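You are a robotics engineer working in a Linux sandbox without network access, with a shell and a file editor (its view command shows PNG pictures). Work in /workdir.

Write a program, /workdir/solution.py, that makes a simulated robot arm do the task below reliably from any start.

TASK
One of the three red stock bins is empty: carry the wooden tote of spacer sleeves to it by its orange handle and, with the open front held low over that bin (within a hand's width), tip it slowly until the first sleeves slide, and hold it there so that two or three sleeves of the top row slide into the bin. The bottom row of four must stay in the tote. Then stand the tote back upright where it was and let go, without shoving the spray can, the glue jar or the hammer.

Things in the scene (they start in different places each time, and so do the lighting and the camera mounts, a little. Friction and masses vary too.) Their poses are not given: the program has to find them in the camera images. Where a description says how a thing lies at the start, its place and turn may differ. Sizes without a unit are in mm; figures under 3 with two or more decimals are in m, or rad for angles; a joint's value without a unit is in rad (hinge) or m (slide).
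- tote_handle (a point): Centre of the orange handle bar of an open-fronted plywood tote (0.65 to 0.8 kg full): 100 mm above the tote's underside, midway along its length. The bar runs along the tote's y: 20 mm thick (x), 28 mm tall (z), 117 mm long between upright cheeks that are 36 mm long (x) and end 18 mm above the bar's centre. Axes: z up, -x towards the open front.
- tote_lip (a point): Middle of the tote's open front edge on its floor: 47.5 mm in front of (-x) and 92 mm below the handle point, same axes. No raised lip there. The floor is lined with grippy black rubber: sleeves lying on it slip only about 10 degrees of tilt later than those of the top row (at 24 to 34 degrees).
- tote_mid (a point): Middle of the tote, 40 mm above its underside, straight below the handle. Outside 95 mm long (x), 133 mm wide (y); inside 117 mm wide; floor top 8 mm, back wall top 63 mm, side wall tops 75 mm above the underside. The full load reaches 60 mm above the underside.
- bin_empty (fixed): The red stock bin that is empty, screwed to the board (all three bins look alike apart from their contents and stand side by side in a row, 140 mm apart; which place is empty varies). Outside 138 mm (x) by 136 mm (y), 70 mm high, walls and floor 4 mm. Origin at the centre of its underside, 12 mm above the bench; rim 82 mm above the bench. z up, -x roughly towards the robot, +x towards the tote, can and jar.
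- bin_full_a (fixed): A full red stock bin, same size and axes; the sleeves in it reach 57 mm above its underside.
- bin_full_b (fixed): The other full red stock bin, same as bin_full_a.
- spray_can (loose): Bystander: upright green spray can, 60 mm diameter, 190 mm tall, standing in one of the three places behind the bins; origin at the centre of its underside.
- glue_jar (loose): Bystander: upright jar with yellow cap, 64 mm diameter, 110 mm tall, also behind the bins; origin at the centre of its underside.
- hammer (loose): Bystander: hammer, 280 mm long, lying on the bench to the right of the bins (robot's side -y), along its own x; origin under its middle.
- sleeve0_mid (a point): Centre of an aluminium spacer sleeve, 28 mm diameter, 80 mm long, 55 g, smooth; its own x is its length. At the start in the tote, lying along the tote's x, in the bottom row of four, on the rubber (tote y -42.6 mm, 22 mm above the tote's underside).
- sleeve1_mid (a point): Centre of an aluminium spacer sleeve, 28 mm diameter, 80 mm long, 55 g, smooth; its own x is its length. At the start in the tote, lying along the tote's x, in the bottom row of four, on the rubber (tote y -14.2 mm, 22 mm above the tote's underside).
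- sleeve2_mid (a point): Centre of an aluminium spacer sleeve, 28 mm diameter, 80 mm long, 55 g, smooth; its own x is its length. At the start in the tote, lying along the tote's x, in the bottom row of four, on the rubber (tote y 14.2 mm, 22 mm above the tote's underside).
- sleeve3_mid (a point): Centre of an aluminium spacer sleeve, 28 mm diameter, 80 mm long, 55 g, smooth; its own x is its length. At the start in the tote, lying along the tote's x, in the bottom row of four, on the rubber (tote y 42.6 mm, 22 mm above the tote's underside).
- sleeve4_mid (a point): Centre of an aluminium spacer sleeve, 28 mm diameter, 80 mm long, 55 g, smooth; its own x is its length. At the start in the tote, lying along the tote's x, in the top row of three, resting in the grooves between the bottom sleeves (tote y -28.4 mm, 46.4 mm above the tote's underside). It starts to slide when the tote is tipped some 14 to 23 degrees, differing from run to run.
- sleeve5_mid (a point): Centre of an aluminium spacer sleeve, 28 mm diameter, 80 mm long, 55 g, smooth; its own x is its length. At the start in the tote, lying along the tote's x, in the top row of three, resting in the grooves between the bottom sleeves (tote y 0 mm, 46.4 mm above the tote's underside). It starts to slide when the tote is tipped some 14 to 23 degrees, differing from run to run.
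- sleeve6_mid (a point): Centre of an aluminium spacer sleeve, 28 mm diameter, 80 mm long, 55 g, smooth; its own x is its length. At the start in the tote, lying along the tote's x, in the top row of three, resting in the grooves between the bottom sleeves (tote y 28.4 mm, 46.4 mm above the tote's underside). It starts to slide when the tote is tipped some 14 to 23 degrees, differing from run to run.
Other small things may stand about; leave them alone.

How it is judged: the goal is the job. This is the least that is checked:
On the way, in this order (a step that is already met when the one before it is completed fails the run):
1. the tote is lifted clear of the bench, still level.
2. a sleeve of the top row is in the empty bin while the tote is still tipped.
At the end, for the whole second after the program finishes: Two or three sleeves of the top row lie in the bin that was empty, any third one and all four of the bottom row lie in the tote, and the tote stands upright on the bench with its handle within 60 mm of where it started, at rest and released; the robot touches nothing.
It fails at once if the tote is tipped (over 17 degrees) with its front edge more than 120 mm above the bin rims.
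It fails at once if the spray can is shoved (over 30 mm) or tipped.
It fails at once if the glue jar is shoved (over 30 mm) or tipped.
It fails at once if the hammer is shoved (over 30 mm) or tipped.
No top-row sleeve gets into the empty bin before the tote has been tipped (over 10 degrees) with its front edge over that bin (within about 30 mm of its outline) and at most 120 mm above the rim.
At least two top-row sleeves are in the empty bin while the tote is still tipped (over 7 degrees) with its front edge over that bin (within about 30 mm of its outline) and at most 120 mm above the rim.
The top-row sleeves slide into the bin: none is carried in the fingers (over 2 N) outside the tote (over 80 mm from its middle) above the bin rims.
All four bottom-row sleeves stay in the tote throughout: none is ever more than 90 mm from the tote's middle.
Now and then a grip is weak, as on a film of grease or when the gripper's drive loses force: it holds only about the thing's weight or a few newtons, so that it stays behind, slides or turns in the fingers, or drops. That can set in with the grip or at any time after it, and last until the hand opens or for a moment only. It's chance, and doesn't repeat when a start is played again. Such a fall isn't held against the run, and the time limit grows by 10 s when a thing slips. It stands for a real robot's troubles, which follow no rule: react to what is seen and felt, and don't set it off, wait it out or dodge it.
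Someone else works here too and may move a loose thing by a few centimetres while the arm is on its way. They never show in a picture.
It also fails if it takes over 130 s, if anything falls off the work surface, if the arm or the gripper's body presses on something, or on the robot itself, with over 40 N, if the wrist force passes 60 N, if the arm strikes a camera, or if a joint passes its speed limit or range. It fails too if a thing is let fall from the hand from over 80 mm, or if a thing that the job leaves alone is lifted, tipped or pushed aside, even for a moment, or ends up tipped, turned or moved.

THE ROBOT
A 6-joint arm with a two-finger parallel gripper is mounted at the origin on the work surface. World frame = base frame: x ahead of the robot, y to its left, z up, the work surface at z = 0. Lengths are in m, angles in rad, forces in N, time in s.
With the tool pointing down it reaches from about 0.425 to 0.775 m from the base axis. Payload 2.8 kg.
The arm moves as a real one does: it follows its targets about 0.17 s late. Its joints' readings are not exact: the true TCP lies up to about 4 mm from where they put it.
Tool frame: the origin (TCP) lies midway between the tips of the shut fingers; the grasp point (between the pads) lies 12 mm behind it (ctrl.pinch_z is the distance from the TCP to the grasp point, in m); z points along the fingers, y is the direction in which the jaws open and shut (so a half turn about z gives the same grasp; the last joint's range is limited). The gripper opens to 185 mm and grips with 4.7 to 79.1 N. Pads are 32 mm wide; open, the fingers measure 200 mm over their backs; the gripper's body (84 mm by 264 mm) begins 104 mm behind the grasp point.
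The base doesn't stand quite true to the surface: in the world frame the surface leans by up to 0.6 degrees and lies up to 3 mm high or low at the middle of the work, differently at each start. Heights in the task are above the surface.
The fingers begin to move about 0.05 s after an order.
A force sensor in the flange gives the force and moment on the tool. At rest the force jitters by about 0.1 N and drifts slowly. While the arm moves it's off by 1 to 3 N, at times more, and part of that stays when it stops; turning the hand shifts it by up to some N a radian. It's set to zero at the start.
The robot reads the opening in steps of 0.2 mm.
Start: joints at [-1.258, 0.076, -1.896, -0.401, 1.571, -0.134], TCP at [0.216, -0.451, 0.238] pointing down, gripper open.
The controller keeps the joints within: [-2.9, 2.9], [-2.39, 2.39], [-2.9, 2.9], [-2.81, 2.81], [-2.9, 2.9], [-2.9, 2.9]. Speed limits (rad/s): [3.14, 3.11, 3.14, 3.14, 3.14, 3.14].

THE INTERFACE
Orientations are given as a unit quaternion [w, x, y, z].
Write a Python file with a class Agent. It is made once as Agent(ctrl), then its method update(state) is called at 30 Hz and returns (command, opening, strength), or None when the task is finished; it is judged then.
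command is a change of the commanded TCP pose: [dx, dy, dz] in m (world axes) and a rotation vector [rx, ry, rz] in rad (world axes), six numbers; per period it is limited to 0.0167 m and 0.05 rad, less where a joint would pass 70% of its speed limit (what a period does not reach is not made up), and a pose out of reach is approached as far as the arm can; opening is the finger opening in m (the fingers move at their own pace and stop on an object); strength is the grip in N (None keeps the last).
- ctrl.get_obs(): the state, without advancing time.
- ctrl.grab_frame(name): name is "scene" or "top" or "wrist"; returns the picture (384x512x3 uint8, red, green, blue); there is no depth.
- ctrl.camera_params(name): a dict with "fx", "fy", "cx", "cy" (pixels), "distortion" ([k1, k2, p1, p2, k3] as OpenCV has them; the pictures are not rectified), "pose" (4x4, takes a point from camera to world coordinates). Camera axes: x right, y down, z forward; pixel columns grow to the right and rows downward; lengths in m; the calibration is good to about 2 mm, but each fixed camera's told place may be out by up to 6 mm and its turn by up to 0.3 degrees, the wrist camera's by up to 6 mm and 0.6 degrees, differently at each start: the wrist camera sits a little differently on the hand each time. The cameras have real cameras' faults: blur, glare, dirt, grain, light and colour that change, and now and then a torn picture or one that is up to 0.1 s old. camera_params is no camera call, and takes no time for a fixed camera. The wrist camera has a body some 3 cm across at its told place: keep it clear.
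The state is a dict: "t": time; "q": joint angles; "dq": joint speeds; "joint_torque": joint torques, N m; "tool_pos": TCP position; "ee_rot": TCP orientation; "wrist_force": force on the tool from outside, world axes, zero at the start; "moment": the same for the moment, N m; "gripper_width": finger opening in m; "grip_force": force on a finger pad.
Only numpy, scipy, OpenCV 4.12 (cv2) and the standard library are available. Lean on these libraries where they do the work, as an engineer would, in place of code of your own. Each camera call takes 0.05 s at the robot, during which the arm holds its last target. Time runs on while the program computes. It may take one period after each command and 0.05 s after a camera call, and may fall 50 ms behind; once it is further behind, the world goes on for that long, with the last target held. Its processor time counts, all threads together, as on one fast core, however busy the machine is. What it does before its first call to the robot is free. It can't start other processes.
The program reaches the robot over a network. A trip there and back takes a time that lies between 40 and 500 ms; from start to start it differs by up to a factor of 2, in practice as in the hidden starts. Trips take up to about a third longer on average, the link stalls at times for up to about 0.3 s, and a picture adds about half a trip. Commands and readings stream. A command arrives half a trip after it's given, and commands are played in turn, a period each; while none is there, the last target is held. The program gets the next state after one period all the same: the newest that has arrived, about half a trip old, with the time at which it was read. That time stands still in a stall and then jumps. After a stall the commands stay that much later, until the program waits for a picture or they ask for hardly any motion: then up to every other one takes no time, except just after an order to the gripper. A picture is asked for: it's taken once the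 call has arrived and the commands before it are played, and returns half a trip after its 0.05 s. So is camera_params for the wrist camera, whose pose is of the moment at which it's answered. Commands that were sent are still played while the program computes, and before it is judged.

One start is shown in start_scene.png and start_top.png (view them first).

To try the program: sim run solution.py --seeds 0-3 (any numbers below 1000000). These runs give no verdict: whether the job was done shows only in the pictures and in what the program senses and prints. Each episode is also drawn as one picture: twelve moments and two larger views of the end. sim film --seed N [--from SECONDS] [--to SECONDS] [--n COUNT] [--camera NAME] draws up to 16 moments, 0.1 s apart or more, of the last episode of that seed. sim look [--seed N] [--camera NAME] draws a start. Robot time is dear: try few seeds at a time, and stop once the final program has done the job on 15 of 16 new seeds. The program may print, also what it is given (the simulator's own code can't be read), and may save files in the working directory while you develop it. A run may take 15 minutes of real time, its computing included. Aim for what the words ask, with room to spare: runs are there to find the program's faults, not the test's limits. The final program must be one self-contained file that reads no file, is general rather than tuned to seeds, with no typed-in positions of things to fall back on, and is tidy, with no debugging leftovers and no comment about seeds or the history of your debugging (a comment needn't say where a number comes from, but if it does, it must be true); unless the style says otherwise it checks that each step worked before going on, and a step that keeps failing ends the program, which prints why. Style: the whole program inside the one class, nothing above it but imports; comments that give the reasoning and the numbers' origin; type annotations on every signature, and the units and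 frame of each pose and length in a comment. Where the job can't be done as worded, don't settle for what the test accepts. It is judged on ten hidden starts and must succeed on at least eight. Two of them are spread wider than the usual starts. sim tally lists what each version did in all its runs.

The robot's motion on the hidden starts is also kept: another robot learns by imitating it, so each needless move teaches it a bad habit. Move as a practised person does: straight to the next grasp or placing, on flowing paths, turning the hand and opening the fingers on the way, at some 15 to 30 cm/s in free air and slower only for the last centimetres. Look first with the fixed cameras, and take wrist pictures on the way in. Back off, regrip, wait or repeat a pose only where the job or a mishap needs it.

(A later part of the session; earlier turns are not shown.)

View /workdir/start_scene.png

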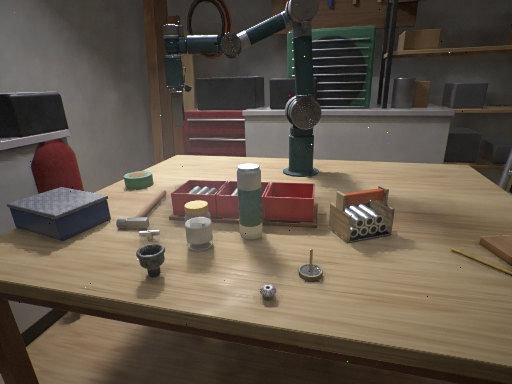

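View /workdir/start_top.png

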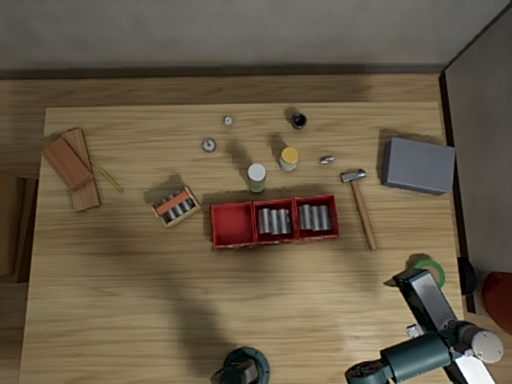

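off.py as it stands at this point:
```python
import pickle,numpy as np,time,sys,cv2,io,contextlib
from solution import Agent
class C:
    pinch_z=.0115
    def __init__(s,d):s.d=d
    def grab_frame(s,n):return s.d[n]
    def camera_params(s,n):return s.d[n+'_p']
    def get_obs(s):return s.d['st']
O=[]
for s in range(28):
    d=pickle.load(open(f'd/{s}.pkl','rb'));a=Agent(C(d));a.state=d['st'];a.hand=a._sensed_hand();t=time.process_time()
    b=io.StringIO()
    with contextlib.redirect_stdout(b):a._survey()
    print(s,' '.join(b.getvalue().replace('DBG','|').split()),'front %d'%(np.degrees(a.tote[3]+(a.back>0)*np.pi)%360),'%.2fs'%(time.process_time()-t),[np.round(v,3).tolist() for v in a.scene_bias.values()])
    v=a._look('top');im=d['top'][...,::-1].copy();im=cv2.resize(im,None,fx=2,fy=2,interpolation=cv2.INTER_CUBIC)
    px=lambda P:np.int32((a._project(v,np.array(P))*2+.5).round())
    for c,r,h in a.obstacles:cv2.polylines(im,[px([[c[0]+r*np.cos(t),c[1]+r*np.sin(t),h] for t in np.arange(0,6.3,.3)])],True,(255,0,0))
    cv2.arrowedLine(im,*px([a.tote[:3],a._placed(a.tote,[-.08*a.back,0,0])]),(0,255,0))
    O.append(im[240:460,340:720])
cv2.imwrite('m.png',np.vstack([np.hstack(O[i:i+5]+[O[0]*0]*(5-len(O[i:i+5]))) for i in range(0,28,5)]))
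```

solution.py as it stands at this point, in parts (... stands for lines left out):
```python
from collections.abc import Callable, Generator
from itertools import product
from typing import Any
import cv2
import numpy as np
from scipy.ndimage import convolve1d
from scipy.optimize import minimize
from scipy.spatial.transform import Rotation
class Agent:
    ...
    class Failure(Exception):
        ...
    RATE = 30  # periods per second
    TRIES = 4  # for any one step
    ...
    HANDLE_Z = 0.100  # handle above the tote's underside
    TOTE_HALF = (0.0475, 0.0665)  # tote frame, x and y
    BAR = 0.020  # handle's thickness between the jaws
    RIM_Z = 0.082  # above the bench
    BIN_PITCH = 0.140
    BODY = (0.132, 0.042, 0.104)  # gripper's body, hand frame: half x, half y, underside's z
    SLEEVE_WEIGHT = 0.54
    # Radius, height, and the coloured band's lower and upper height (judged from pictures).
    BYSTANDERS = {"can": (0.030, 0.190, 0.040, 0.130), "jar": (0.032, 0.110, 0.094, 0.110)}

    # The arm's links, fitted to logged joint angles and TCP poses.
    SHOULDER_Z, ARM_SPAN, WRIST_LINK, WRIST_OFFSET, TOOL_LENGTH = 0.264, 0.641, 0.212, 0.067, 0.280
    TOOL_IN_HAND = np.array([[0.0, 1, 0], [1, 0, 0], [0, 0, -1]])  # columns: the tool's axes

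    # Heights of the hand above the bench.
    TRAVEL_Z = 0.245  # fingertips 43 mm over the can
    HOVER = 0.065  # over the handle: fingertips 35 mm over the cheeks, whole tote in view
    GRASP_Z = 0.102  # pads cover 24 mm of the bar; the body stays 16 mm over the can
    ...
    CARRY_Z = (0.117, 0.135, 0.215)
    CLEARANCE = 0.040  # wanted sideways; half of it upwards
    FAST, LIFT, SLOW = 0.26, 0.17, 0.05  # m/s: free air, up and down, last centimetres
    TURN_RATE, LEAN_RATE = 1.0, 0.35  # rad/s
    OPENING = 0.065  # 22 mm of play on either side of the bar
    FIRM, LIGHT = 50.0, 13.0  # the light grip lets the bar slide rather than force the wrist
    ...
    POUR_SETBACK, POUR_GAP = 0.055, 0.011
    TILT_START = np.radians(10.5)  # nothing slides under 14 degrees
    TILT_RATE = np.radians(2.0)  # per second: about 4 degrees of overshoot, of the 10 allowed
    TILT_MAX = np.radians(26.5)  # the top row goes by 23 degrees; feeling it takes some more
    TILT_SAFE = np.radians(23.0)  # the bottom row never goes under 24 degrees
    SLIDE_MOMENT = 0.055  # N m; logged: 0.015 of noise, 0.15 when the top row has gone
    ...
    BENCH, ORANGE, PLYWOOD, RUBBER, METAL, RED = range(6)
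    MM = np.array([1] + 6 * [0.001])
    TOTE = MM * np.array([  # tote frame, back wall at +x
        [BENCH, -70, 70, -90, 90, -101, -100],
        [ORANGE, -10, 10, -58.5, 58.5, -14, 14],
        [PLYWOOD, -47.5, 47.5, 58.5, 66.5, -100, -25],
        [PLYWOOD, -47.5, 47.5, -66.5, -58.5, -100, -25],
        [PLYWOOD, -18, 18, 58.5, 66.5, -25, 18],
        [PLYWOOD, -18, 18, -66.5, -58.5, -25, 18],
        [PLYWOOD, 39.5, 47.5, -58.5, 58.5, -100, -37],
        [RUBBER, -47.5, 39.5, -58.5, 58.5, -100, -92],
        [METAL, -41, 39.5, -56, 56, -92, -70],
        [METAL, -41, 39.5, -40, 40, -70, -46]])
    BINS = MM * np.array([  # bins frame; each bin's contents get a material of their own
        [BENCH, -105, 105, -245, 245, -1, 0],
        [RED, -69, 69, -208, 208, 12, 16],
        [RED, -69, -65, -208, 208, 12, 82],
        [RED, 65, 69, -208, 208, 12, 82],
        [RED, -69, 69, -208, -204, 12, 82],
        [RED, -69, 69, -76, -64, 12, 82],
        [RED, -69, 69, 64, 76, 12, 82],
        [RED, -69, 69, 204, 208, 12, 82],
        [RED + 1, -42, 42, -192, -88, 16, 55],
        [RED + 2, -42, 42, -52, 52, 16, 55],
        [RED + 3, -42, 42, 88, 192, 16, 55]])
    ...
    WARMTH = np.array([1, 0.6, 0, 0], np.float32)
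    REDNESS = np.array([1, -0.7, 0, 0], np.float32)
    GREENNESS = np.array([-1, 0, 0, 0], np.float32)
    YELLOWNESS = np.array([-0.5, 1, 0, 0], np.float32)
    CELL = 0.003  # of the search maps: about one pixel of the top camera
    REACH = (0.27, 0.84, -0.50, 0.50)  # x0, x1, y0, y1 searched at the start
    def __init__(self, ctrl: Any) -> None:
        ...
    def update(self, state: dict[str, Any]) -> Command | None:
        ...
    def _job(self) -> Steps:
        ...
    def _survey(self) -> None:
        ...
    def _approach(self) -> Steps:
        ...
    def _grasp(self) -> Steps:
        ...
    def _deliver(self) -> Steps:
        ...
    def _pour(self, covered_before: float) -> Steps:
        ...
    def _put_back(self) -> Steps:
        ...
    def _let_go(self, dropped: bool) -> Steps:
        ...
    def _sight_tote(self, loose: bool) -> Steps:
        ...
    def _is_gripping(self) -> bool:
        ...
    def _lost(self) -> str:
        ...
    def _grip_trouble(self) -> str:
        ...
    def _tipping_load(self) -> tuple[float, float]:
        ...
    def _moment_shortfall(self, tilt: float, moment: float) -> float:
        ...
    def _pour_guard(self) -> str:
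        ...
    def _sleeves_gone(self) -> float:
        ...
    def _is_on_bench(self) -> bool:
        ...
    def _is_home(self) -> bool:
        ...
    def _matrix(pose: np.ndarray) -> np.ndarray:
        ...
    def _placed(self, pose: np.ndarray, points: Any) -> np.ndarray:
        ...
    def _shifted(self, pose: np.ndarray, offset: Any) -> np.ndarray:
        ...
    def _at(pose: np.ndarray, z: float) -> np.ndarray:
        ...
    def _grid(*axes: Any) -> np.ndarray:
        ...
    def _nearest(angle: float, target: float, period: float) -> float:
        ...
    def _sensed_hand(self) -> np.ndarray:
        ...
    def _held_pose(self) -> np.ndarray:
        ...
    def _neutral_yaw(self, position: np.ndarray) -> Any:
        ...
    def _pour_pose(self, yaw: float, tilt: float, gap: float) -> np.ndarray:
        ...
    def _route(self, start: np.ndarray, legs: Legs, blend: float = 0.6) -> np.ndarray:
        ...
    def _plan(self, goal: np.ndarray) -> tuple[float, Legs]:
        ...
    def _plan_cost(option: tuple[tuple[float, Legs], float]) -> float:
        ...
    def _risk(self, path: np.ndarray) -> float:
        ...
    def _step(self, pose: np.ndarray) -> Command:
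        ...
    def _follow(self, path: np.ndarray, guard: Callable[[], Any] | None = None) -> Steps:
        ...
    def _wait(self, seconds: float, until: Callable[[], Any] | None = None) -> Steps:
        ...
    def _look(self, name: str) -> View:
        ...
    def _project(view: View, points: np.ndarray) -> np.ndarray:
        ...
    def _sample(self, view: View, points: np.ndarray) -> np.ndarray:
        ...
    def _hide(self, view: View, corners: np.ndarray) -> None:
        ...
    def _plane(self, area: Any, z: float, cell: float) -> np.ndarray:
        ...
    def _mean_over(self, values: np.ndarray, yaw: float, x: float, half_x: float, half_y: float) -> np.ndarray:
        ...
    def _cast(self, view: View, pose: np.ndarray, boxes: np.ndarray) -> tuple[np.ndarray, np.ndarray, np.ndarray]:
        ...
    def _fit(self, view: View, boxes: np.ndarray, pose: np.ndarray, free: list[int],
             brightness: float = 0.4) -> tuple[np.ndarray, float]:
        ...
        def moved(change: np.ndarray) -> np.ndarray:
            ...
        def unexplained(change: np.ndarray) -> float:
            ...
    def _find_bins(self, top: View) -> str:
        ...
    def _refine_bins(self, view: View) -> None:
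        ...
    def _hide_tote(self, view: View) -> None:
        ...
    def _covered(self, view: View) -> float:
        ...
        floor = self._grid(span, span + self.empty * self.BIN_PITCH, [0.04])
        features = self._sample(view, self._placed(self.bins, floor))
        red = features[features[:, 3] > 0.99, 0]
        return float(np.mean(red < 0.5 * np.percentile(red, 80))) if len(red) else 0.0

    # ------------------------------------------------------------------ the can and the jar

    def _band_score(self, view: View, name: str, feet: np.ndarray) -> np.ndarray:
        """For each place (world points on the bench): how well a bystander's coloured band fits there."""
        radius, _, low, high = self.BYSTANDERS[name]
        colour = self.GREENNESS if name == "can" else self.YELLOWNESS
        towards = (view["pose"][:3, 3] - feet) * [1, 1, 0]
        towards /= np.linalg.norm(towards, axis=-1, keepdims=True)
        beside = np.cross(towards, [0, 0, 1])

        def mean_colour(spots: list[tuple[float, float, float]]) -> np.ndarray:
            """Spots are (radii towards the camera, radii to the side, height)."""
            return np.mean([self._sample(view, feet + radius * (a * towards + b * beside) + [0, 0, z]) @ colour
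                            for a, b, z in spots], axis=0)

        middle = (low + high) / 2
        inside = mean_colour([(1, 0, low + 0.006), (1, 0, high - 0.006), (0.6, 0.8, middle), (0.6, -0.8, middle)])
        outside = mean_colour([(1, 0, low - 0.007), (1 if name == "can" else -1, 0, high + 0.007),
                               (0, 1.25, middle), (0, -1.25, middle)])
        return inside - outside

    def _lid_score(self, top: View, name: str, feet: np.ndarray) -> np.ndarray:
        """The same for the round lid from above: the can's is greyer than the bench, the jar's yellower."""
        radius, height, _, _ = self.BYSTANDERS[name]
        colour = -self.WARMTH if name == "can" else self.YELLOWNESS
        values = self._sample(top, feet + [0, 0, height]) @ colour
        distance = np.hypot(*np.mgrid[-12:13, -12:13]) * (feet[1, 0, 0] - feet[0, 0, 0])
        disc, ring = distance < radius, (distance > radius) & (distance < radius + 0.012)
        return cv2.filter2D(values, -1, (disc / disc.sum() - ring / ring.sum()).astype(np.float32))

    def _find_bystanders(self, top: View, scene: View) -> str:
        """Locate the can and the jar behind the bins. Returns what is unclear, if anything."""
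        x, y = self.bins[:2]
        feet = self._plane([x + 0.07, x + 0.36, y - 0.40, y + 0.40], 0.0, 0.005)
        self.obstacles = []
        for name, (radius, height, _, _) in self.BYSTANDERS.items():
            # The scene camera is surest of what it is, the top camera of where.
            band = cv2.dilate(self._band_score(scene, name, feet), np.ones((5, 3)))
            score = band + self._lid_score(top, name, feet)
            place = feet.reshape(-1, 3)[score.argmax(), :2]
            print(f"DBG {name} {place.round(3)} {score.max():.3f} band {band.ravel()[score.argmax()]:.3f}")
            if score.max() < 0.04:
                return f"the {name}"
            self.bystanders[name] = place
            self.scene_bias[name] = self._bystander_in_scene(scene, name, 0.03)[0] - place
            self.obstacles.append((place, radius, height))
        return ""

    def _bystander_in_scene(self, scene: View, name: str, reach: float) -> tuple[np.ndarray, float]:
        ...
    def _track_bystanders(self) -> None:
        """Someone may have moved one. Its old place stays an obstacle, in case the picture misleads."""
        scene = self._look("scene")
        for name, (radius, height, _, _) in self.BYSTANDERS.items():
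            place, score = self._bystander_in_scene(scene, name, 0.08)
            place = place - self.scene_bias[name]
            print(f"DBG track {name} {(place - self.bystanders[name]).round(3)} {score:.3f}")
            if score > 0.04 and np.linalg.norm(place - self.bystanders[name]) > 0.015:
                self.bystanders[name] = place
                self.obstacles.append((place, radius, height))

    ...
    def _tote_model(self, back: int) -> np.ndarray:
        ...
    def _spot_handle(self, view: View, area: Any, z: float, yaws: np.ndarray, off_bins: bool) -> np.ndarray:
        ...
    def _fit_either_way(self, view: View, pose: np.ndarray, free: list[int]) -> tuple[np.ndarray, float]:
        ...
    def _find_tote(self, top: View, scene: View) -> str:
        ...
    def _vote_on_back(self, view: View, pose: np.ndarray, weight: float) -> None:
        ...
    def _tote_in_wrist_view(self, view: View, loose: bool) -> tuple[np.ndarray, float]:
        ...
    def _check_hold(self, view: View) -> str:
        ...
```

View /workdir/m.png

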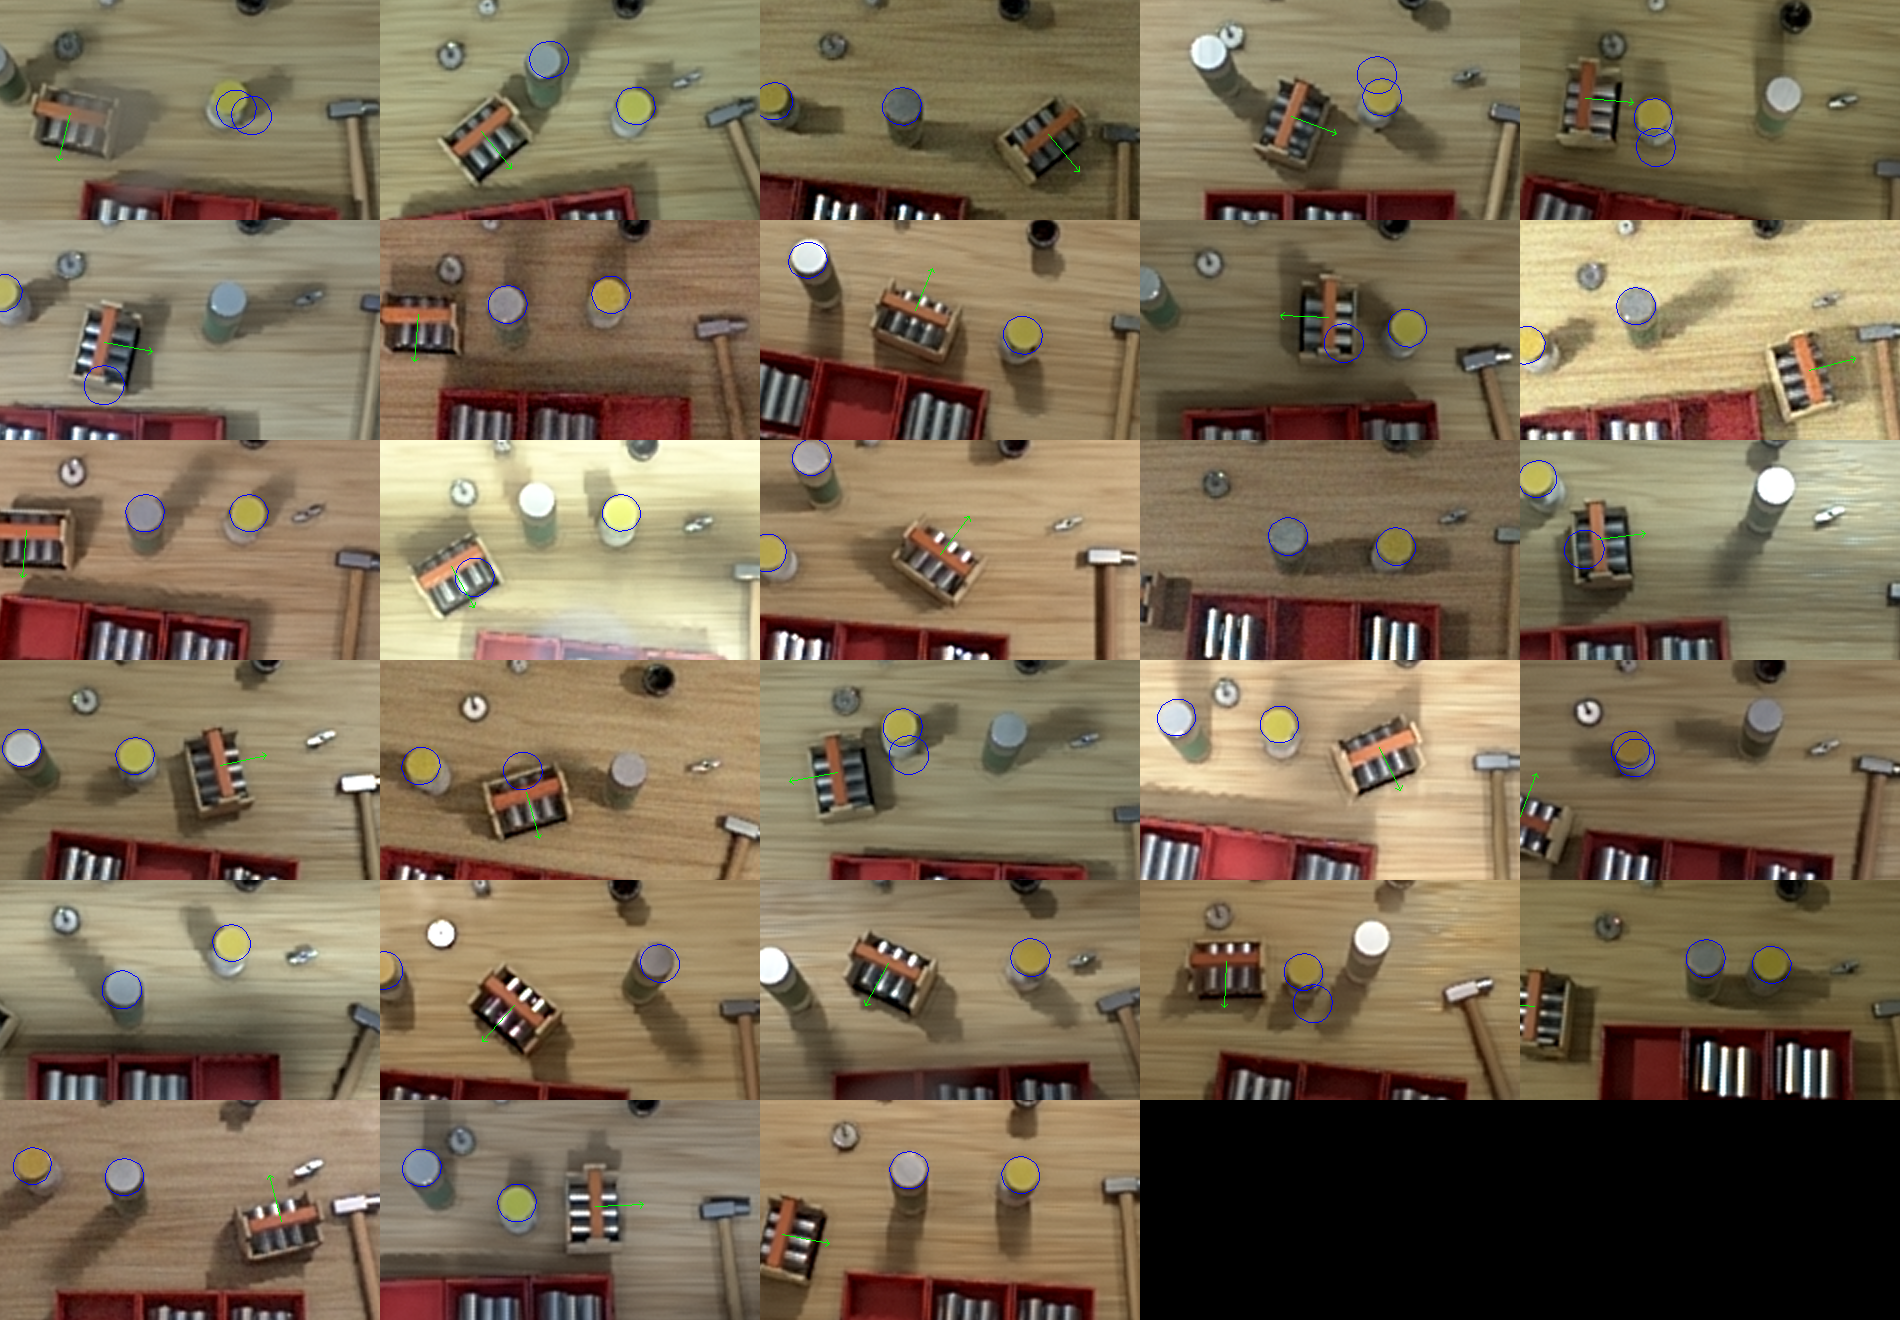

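```bash
cd /workdir; cat > off2.py <<'E'
exec(open('off.py').read().split('O=[]')[0])
O=[]
np.set_printoptions(linewidth=200,suppress=True)
for s in (1,2,6,7,9,10,12,13,15,18,21,25,26):
    d=pickle.load(open(f'd/{s}.pkl','rb'));a=Agent(C(d));a.state=d['st'];a.hand=a._sensed_hand()
    with contextlib.redirect_stdout(io.StringIO()):a._survey()
    v=a._look('scene');c=a.bystanders['can'];u=v['pose'][:2,3]-c;u/=np.linalg.norm(u)
    f=a._sample(v,np.array([[*(c+.03*u),z] for z in np.arange(-.02,.2,.01)]))
    print(s,'rg',(f[:,0]*100).round().astype(int));print(s,'gb',(f[:,1]*100).round().astype(int))
for s in range(28):
    d=pickle.load(open(f'd/{s}.pkl','rb'));a=Agent(C(d));a.state=d['st'];f=a._look('scene')['features'][110:330,60:480]
    g=np.minimum(-f[...,0],(f[...,1]-f[...,0])/2)
    O.append(np.uint8(np.clip(128+g*1500,0,255)))
cv2.imwrite('m.png',np.vstack([np.hstack(O[i:i+4]) for i in range(0,28,4)]))
E
OMP_NUM_THREADS=1 python3 off2.py
```

View /workdir/m.png

```text
1 rg [ 3  3  2  2  2  1 -5 -5 -5 -6 -5 -6 -6 -6 -7 -2  2  2  1  0  0 -1]
1 gb [7 7 8 8 8 8 9 9 9 9 8 8 8 8 8 7 7 7 6 3 2 1]
2 rg [ 6  5  7  7  6  6  4  0 -2 -2 -3 -4 -4 -6 -5 -6  3  4  4  2  0  0]
2 gb [ 7  7  7  7  7  7  8  9  9  9  9 10  9  9  9  9  5  6  5  3  1  0]
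6 rg [ 5  5  5  5  4  5  2 -4 -4 -3 -4 -2 -3 -5 -5 -6  2  3  3  3  1  0]
6 gb [6 6 6 6 6 6 5 5 6 5 5 4 3 3 3 4 3 4 4 2 1 0]
7 rg [ 5  6  4  3  4  4  1 -5 -6 -6 -6 -6 -7 -8 -8 -8 -1  3  2  2  0  0]
7 gb [ 5  5  4  3  4  4  4  4  4  5  5  5  5  5  5  5  2  2  2  1 -1 -1]
9 rg [ 3  4  4  6  5  5  3 -3 -4 -3 -3 -4 -4 -5 -5 -6  3  5  6  7  5  6]
9 gb [ 8  8  7  8  8  8  8 10 10 10 10 11 11 11 11 12  7  8  8  7  3  2]
10 rg [ 4  4  4  4  4  4  2 -4 -4 -4 -5 -5 -5 -6 -6 -6  2  3  4  3  1  0]
10 gb [6 6 6 6 7 6 7 9 8 9 9 9 8 9 9 9 6 7 6 5 1 0]
12 rg [ 4  4  4  4  4  4 -2 -5 -5 -5 -5 -5 -5 -5 -5 -4  2  3  3  2  0  1]
12 gb [7 7 7 8 7 7 8 8 8 8 8 8 7 7 6 6 5 6 5 3 1 1]
13 rg [ 5  5  5  6  5  5  4 -5 -5 -6 -6 -6 -6 -6 -7 -9 -1  4  4  3  0  0]
13 gb [5 5 5 6 6 6 5 9 8 8 8 8 8 9 9 9 6 5 5 3 0 0]
15 rg [ 4  4  5  5  5  5 -2 -6 -7 -8 -8 -8 -8 -8 -9 -9  4  5  4  2  1  1]
15 gb [6 6 6 6 6 6 7 8 8 7 7 7 7 7 7 7 5 5 4 2 1 1]
18 rg [ 3  3  3  4  4  4  1 -2 -2 -2 -2 -2 -2 -2 -2 -2  2  4  4  3  2  0]
18 gb [4 4 3 4 5 5 4 3 3 3 3 3 3 3 3 3 4 4 4 4 2 0]
21 rg [ 3  3  3  3  3  3  2 -7 -7 -8 -7 -8 -8 -8 -8 -8 -4  2  2  1  1  1]
21 gb [6 6 6 4 5 5 5 6 6 6 5 5 6 6 5 5 4 3 3 2 0 0]
25 rg [ 5  4  4  4  4  2 -6 -6 -6 -6 -7 -6 -6 -6 -7 -3  3  4  4  3  2  1]
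25 gb [ 5  4  4  4  4  4  5  5  5  6  6  6  6  5  6  4  3  3  2  1  0 -1]
26 rg [ 4  5  5  4  4 -2 -5 -5 -5 -5 -5 -6 -6 -6 -7  3  4  4  3  0  0  0]
26 gb [ 4  5  5  5  4  6  7  7  7  7  7  7  7  8  7  5  5  5  3  0 -1  0]
```

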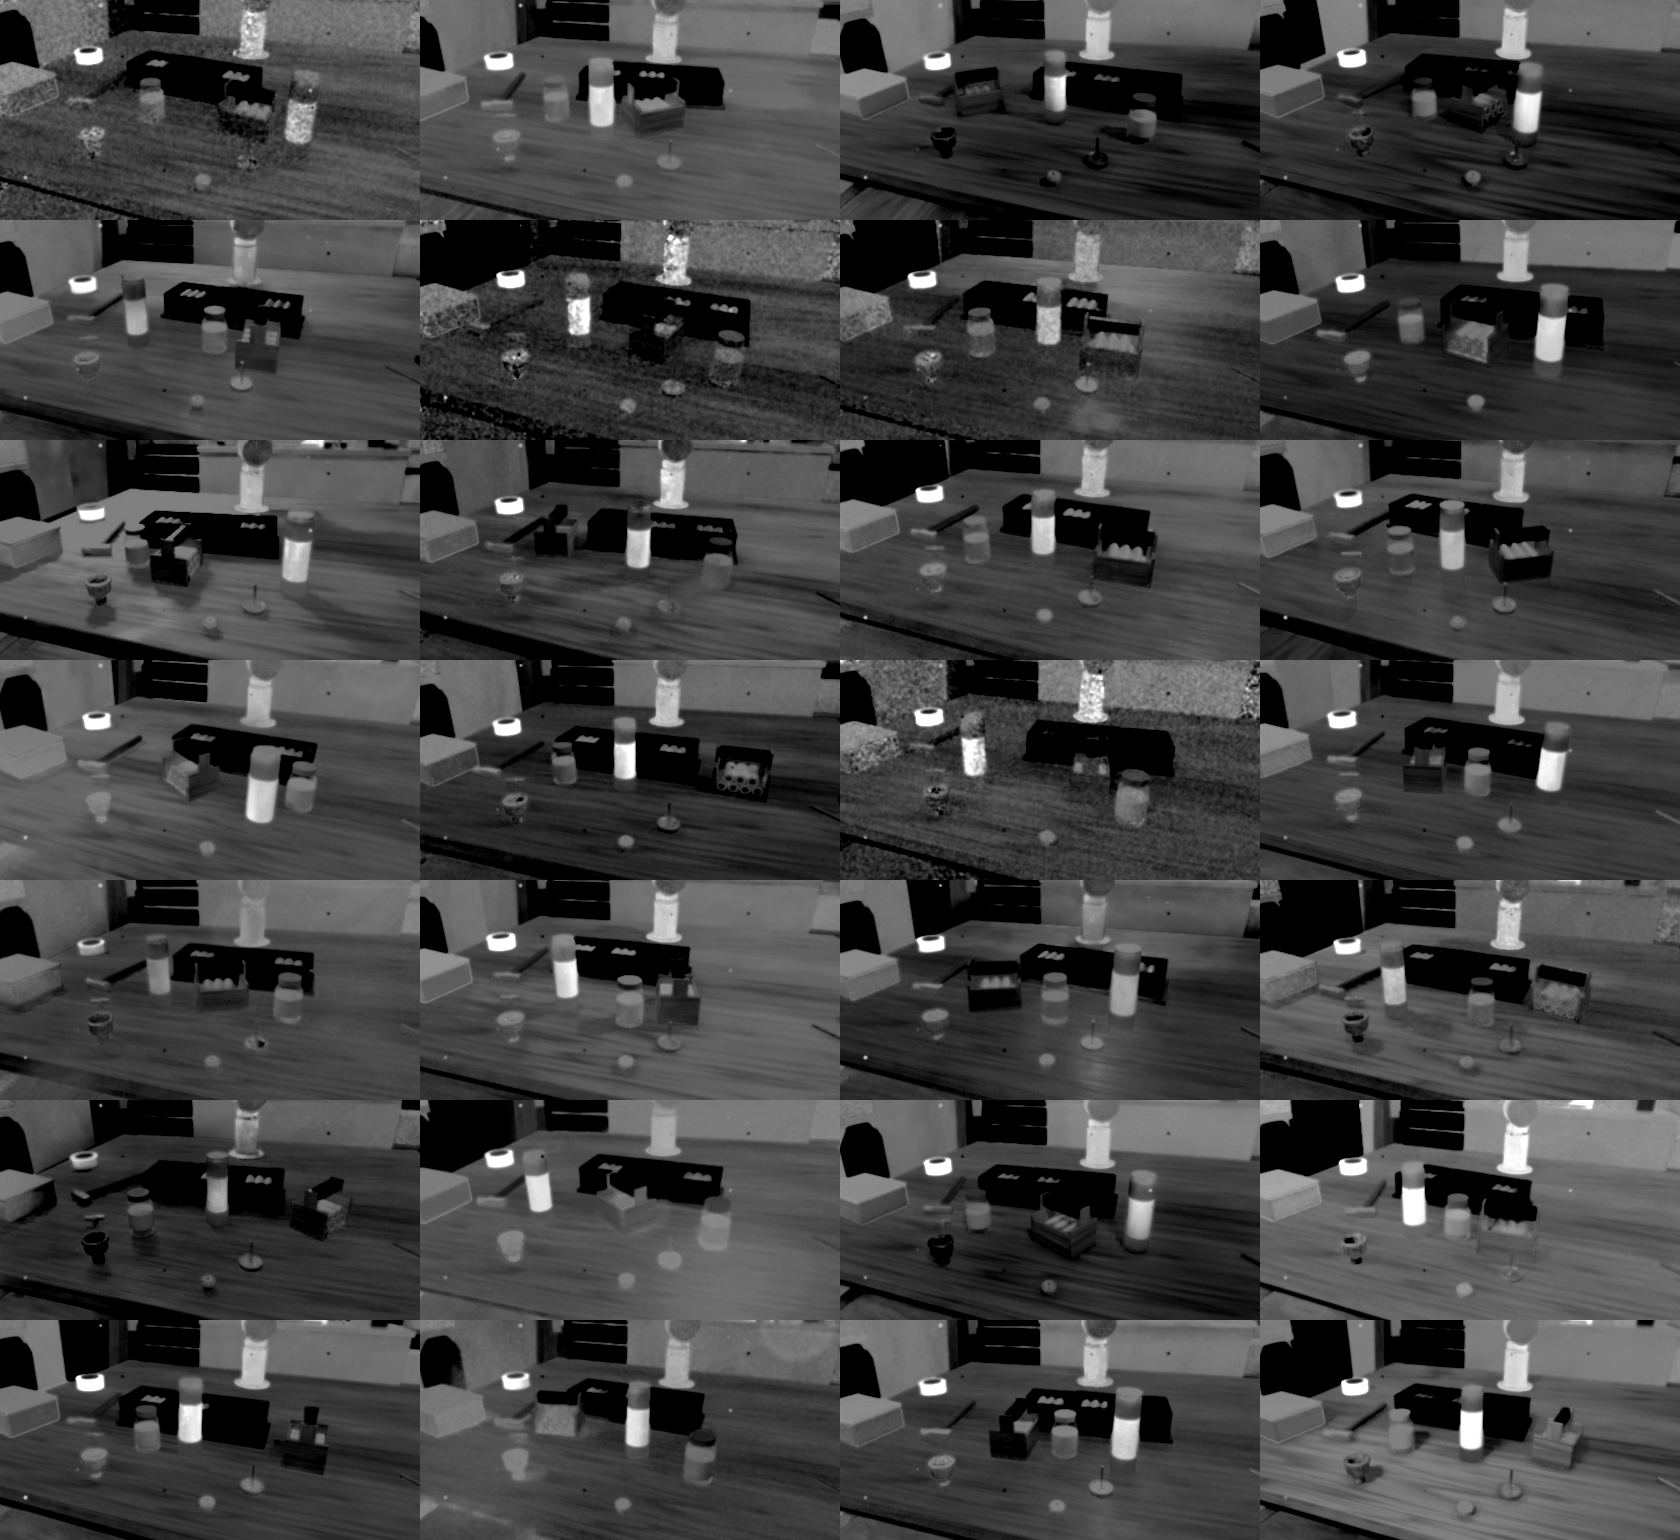

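```bash
cd /workdir; python3 - <<'E'
s=open('solution.py').read()
s=s.replace('''    def _band_score(''','''    def _excess(self, view: View, points: np.ndarray, colour: np.ndarray) -> np.ndarray:
        """How much more of a colour world points have than the bench, which fills the lower rows."""
        return np.maximum(self._sample(view, points) @ colour - np.median(view["features"][200::8, ::8] @ colour), 0)

    def _band_score(''')
s=s.replace("self._sample(view, feet + radius * (a * towards + b * beside) + [0, 0, z]) @ colour","self._excess(view, feet + radius * (a * towards + b * beside) + [0, 0, z], colour)")
s=s.replace("values = self._sample(top, feet + [0, 0, height]) @ colour","values = self._excess(top, feet + [0, 0, height], colour)")
s=s.replace("0.040, 0.130)","0.040, 0.133)")
s=s.replace("score.max() < 0.04:","score.max() < 0.025:").replace("if score > 0.04 and","if score > 0.02 and")
open('solution.py','w').write(s)
E
OMP_NUM_THREADS=1 OPENBLAS_NUM_THREADS=1 python3 off.py | sed 's/| bins[^|]*//; s/| tote.*s \[/[/'
cat > off3.py <<'E'
exec(open('off.py').read().split('O=[]')[0])
truth=[166,216,218,70,270,257,178,345,88,280,178,210,323,352,278,282,202,282,205,342,56,138,151,180,86,11,272,259]
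R=[]
for s in range(28):
    d=pickle.load(open(f'd/{s}.pkl','rb'));a=Agent(C(d));a.state=d['st'];a.hand=a._sensed_hand();V=[]
    a._vote_on_back=lambda v,p,w:V.append((v,p))
    with contextlib.redirect_stdout(io.StringIO()):a._survey()
    R.append((V,-int(np.sign(np.cos(a.tote[3]-np.radians(truth[s]))))))
pickle.dump(R,open('votes.pkl','wb'))
E
python3 off3.py
```

View /workdir/m.png

```text
0 | can [ 0.705 -0.476] 0.107 band 0.071 | jar [ 0.51 -0.441] 0.140 band 0.139 [[-0.009, 0.003], [0.003, -0.003]]
1 | can [ 0.703 -0.042] 0.130 band 0.077 | jar [ 0.643 -0.187] 0.178 band 0.098 [[0.012, -0.003], [0.006, -0.006]]
2 | can [ 0.633 -0.01 ] 0.144 band 0.082 | jar [0.663 0.21 ] 0.145 band 0.082 [[-0.006, 0.0], [-0.018, 0.0]]
3 | can [0.693 0.126] 0.151 band 0.106 | jar [ 0.548 -0.419] 0.195 band 0.194 [[0.0, 0.006], [0.006, -0.006]]
4 | can [ 0.667 -0.178] 0.110 band 0.054 | jar [0.627 0.032] 0.102 band 0.050 [[-0.015, -0.009], [-0.012, -0.015]]
5 | can [ 0.662 -0.144] 0.168 band 0.105 | jar [0.702 0.226] 0.151 band 0.080 [[0.0, -0.003], [-0.03, 0.0]]
6 | can [0.67 0.007] 0.142 band 0.078 | jar [ 0.71 -0.158] 0.170 band 0.095 [[-0.006, -0.0], [-0.012, -0.006]]
7 | can [0.712 0.171] 0.164 band 0.095 | jar [ 0.652 -0.179] 0.177 band 0.099 [[-0.012, 0.003], [-0.018, -0.006]]
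8 | can [0.691 0.198] 0.141 band 0.076 | jar [ 0.561 -0.407] 0.172 band 0.172 [[0.003, 0.006], [0.006, -0.009]]
9 | can [0.676 0.031] 0.133 band 0.087 | jar [0.641 0.216] 0.099 band 0.044 [[-0.009, -0.003], [-0.03, 0.003]]
10 | can [ 0.666 -0.02 ] 0.146 band 0.085 | jar [ 0.691 -0.19 ] 0.220 band 0.122 [[-0.009, 0.006], [-0.009, 0.0]]
11 | can [ 0.697 -0.016] 0.098 band 0.070 | jar [ 0.552 -0.421] 0.158 band 0.155 [[0.009, -0.006], [-0.015, -0.009]]
12 | can [0.769 0.134] 0.133 band 0.074 | jar [0.634 0.214] 0.164 band 0.095 [[0.0, 0.0], [-0.003, -0.003]]
13 | can [ 0.645 -0.012] 0.173 band 0.108 | jar [ 0.645 -0.192] 0.178 band 0.101 [[-0.012, 0.0], [-0.015, -0.003]]
14 | can [ 0.707 -0.18 ] 0.125 band 0.108 | jar [0.737 0.21 ] 0.159 band 0.091 [[0.0, -0.006], [-0.009, -0.003]]
15 | can [0.642 0.197] 0.163 band 0.104 | jar [0.652 0.027] 0.180 band 0.097 [[-0.003, -0.003], [0.0, -0.009]]
16 | can [ 0.646 -0.155] 0.093 band 0.037 | jar [0.641 0.18 ] 0.159 band 0.079 [[0.009, 0.006], [-0.015, 0.006]]
17 | can [ 0.675 -0.15 ] 0.137 band 0.082 | jar [0.705 0.025] 0.175 band 0.096 [[0.009, -0.003], [-0.009, -0.009]]
18 | can [0.683 0.174] 0.113 band 0.061 | jar [0.698 0.019] 0.133 band 0.047 [[-0.003, 0.003], [-0.009, -0.003]]
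19 | can [ 0.723 -0.176] 0.119 band 0.062 | jar [ 0.543 -0.431] 0.141 band 0.141 [[-0.012, -0.006], [0.006, 0.003]]
20 | can [0.618 0.012] 0.101 band 0.050 | jar [ 0.713 -0.168] 0.144 band 0.071 [[-0.009, -0.003], [-0.012, -0.006]]
21 | can [ 0.681 -0.228] 0.126 band 0.087 | jar [0.691 0.222] 0.046 band 0.026 [[-0.012, -0.006], [-0.03, -0.009]]
22 | can [0.66 0.202] 0.114 band 0.066 | jar [ 0.53 -0.418] 0.172 band 0.171 [[-0.006, 0.006], [0.006, -0.009]]
23 | can [ 0.692 -0.144] 0.160 band 0.099 | jar [ 0.527 -0.424] 0.169 band 0.169 [[-0.015, 0.0], [0.009, -0.006]]
24 | can [ 0.669 -0.045] 0.174 band 0.109 | jar [ 0.684 -0.155] 0.166 band 0.091 [[0.0, -0.006], [-0.003, -0.009]]
25 | can [0.66 0.017] 0.152 band 0.092 | jar [0.705 0.177] 0.134 band 0.074 [[0.006, -0.0], [0.0, 0.0]]
26 | can [0.68 0.161] 0.147 band 0.088 | jar [0.64 0.016] 0.219 band 0.108 [[0.012, 0.006], [0.015, -0.0]]
27 | can [ 0.669 -0.003] 0.180 band 0.114 | jar [ 0.569 -0.423] 0.179 band 0.179 [[-0.006, 0.003], [-0.012, 0.006]]
```

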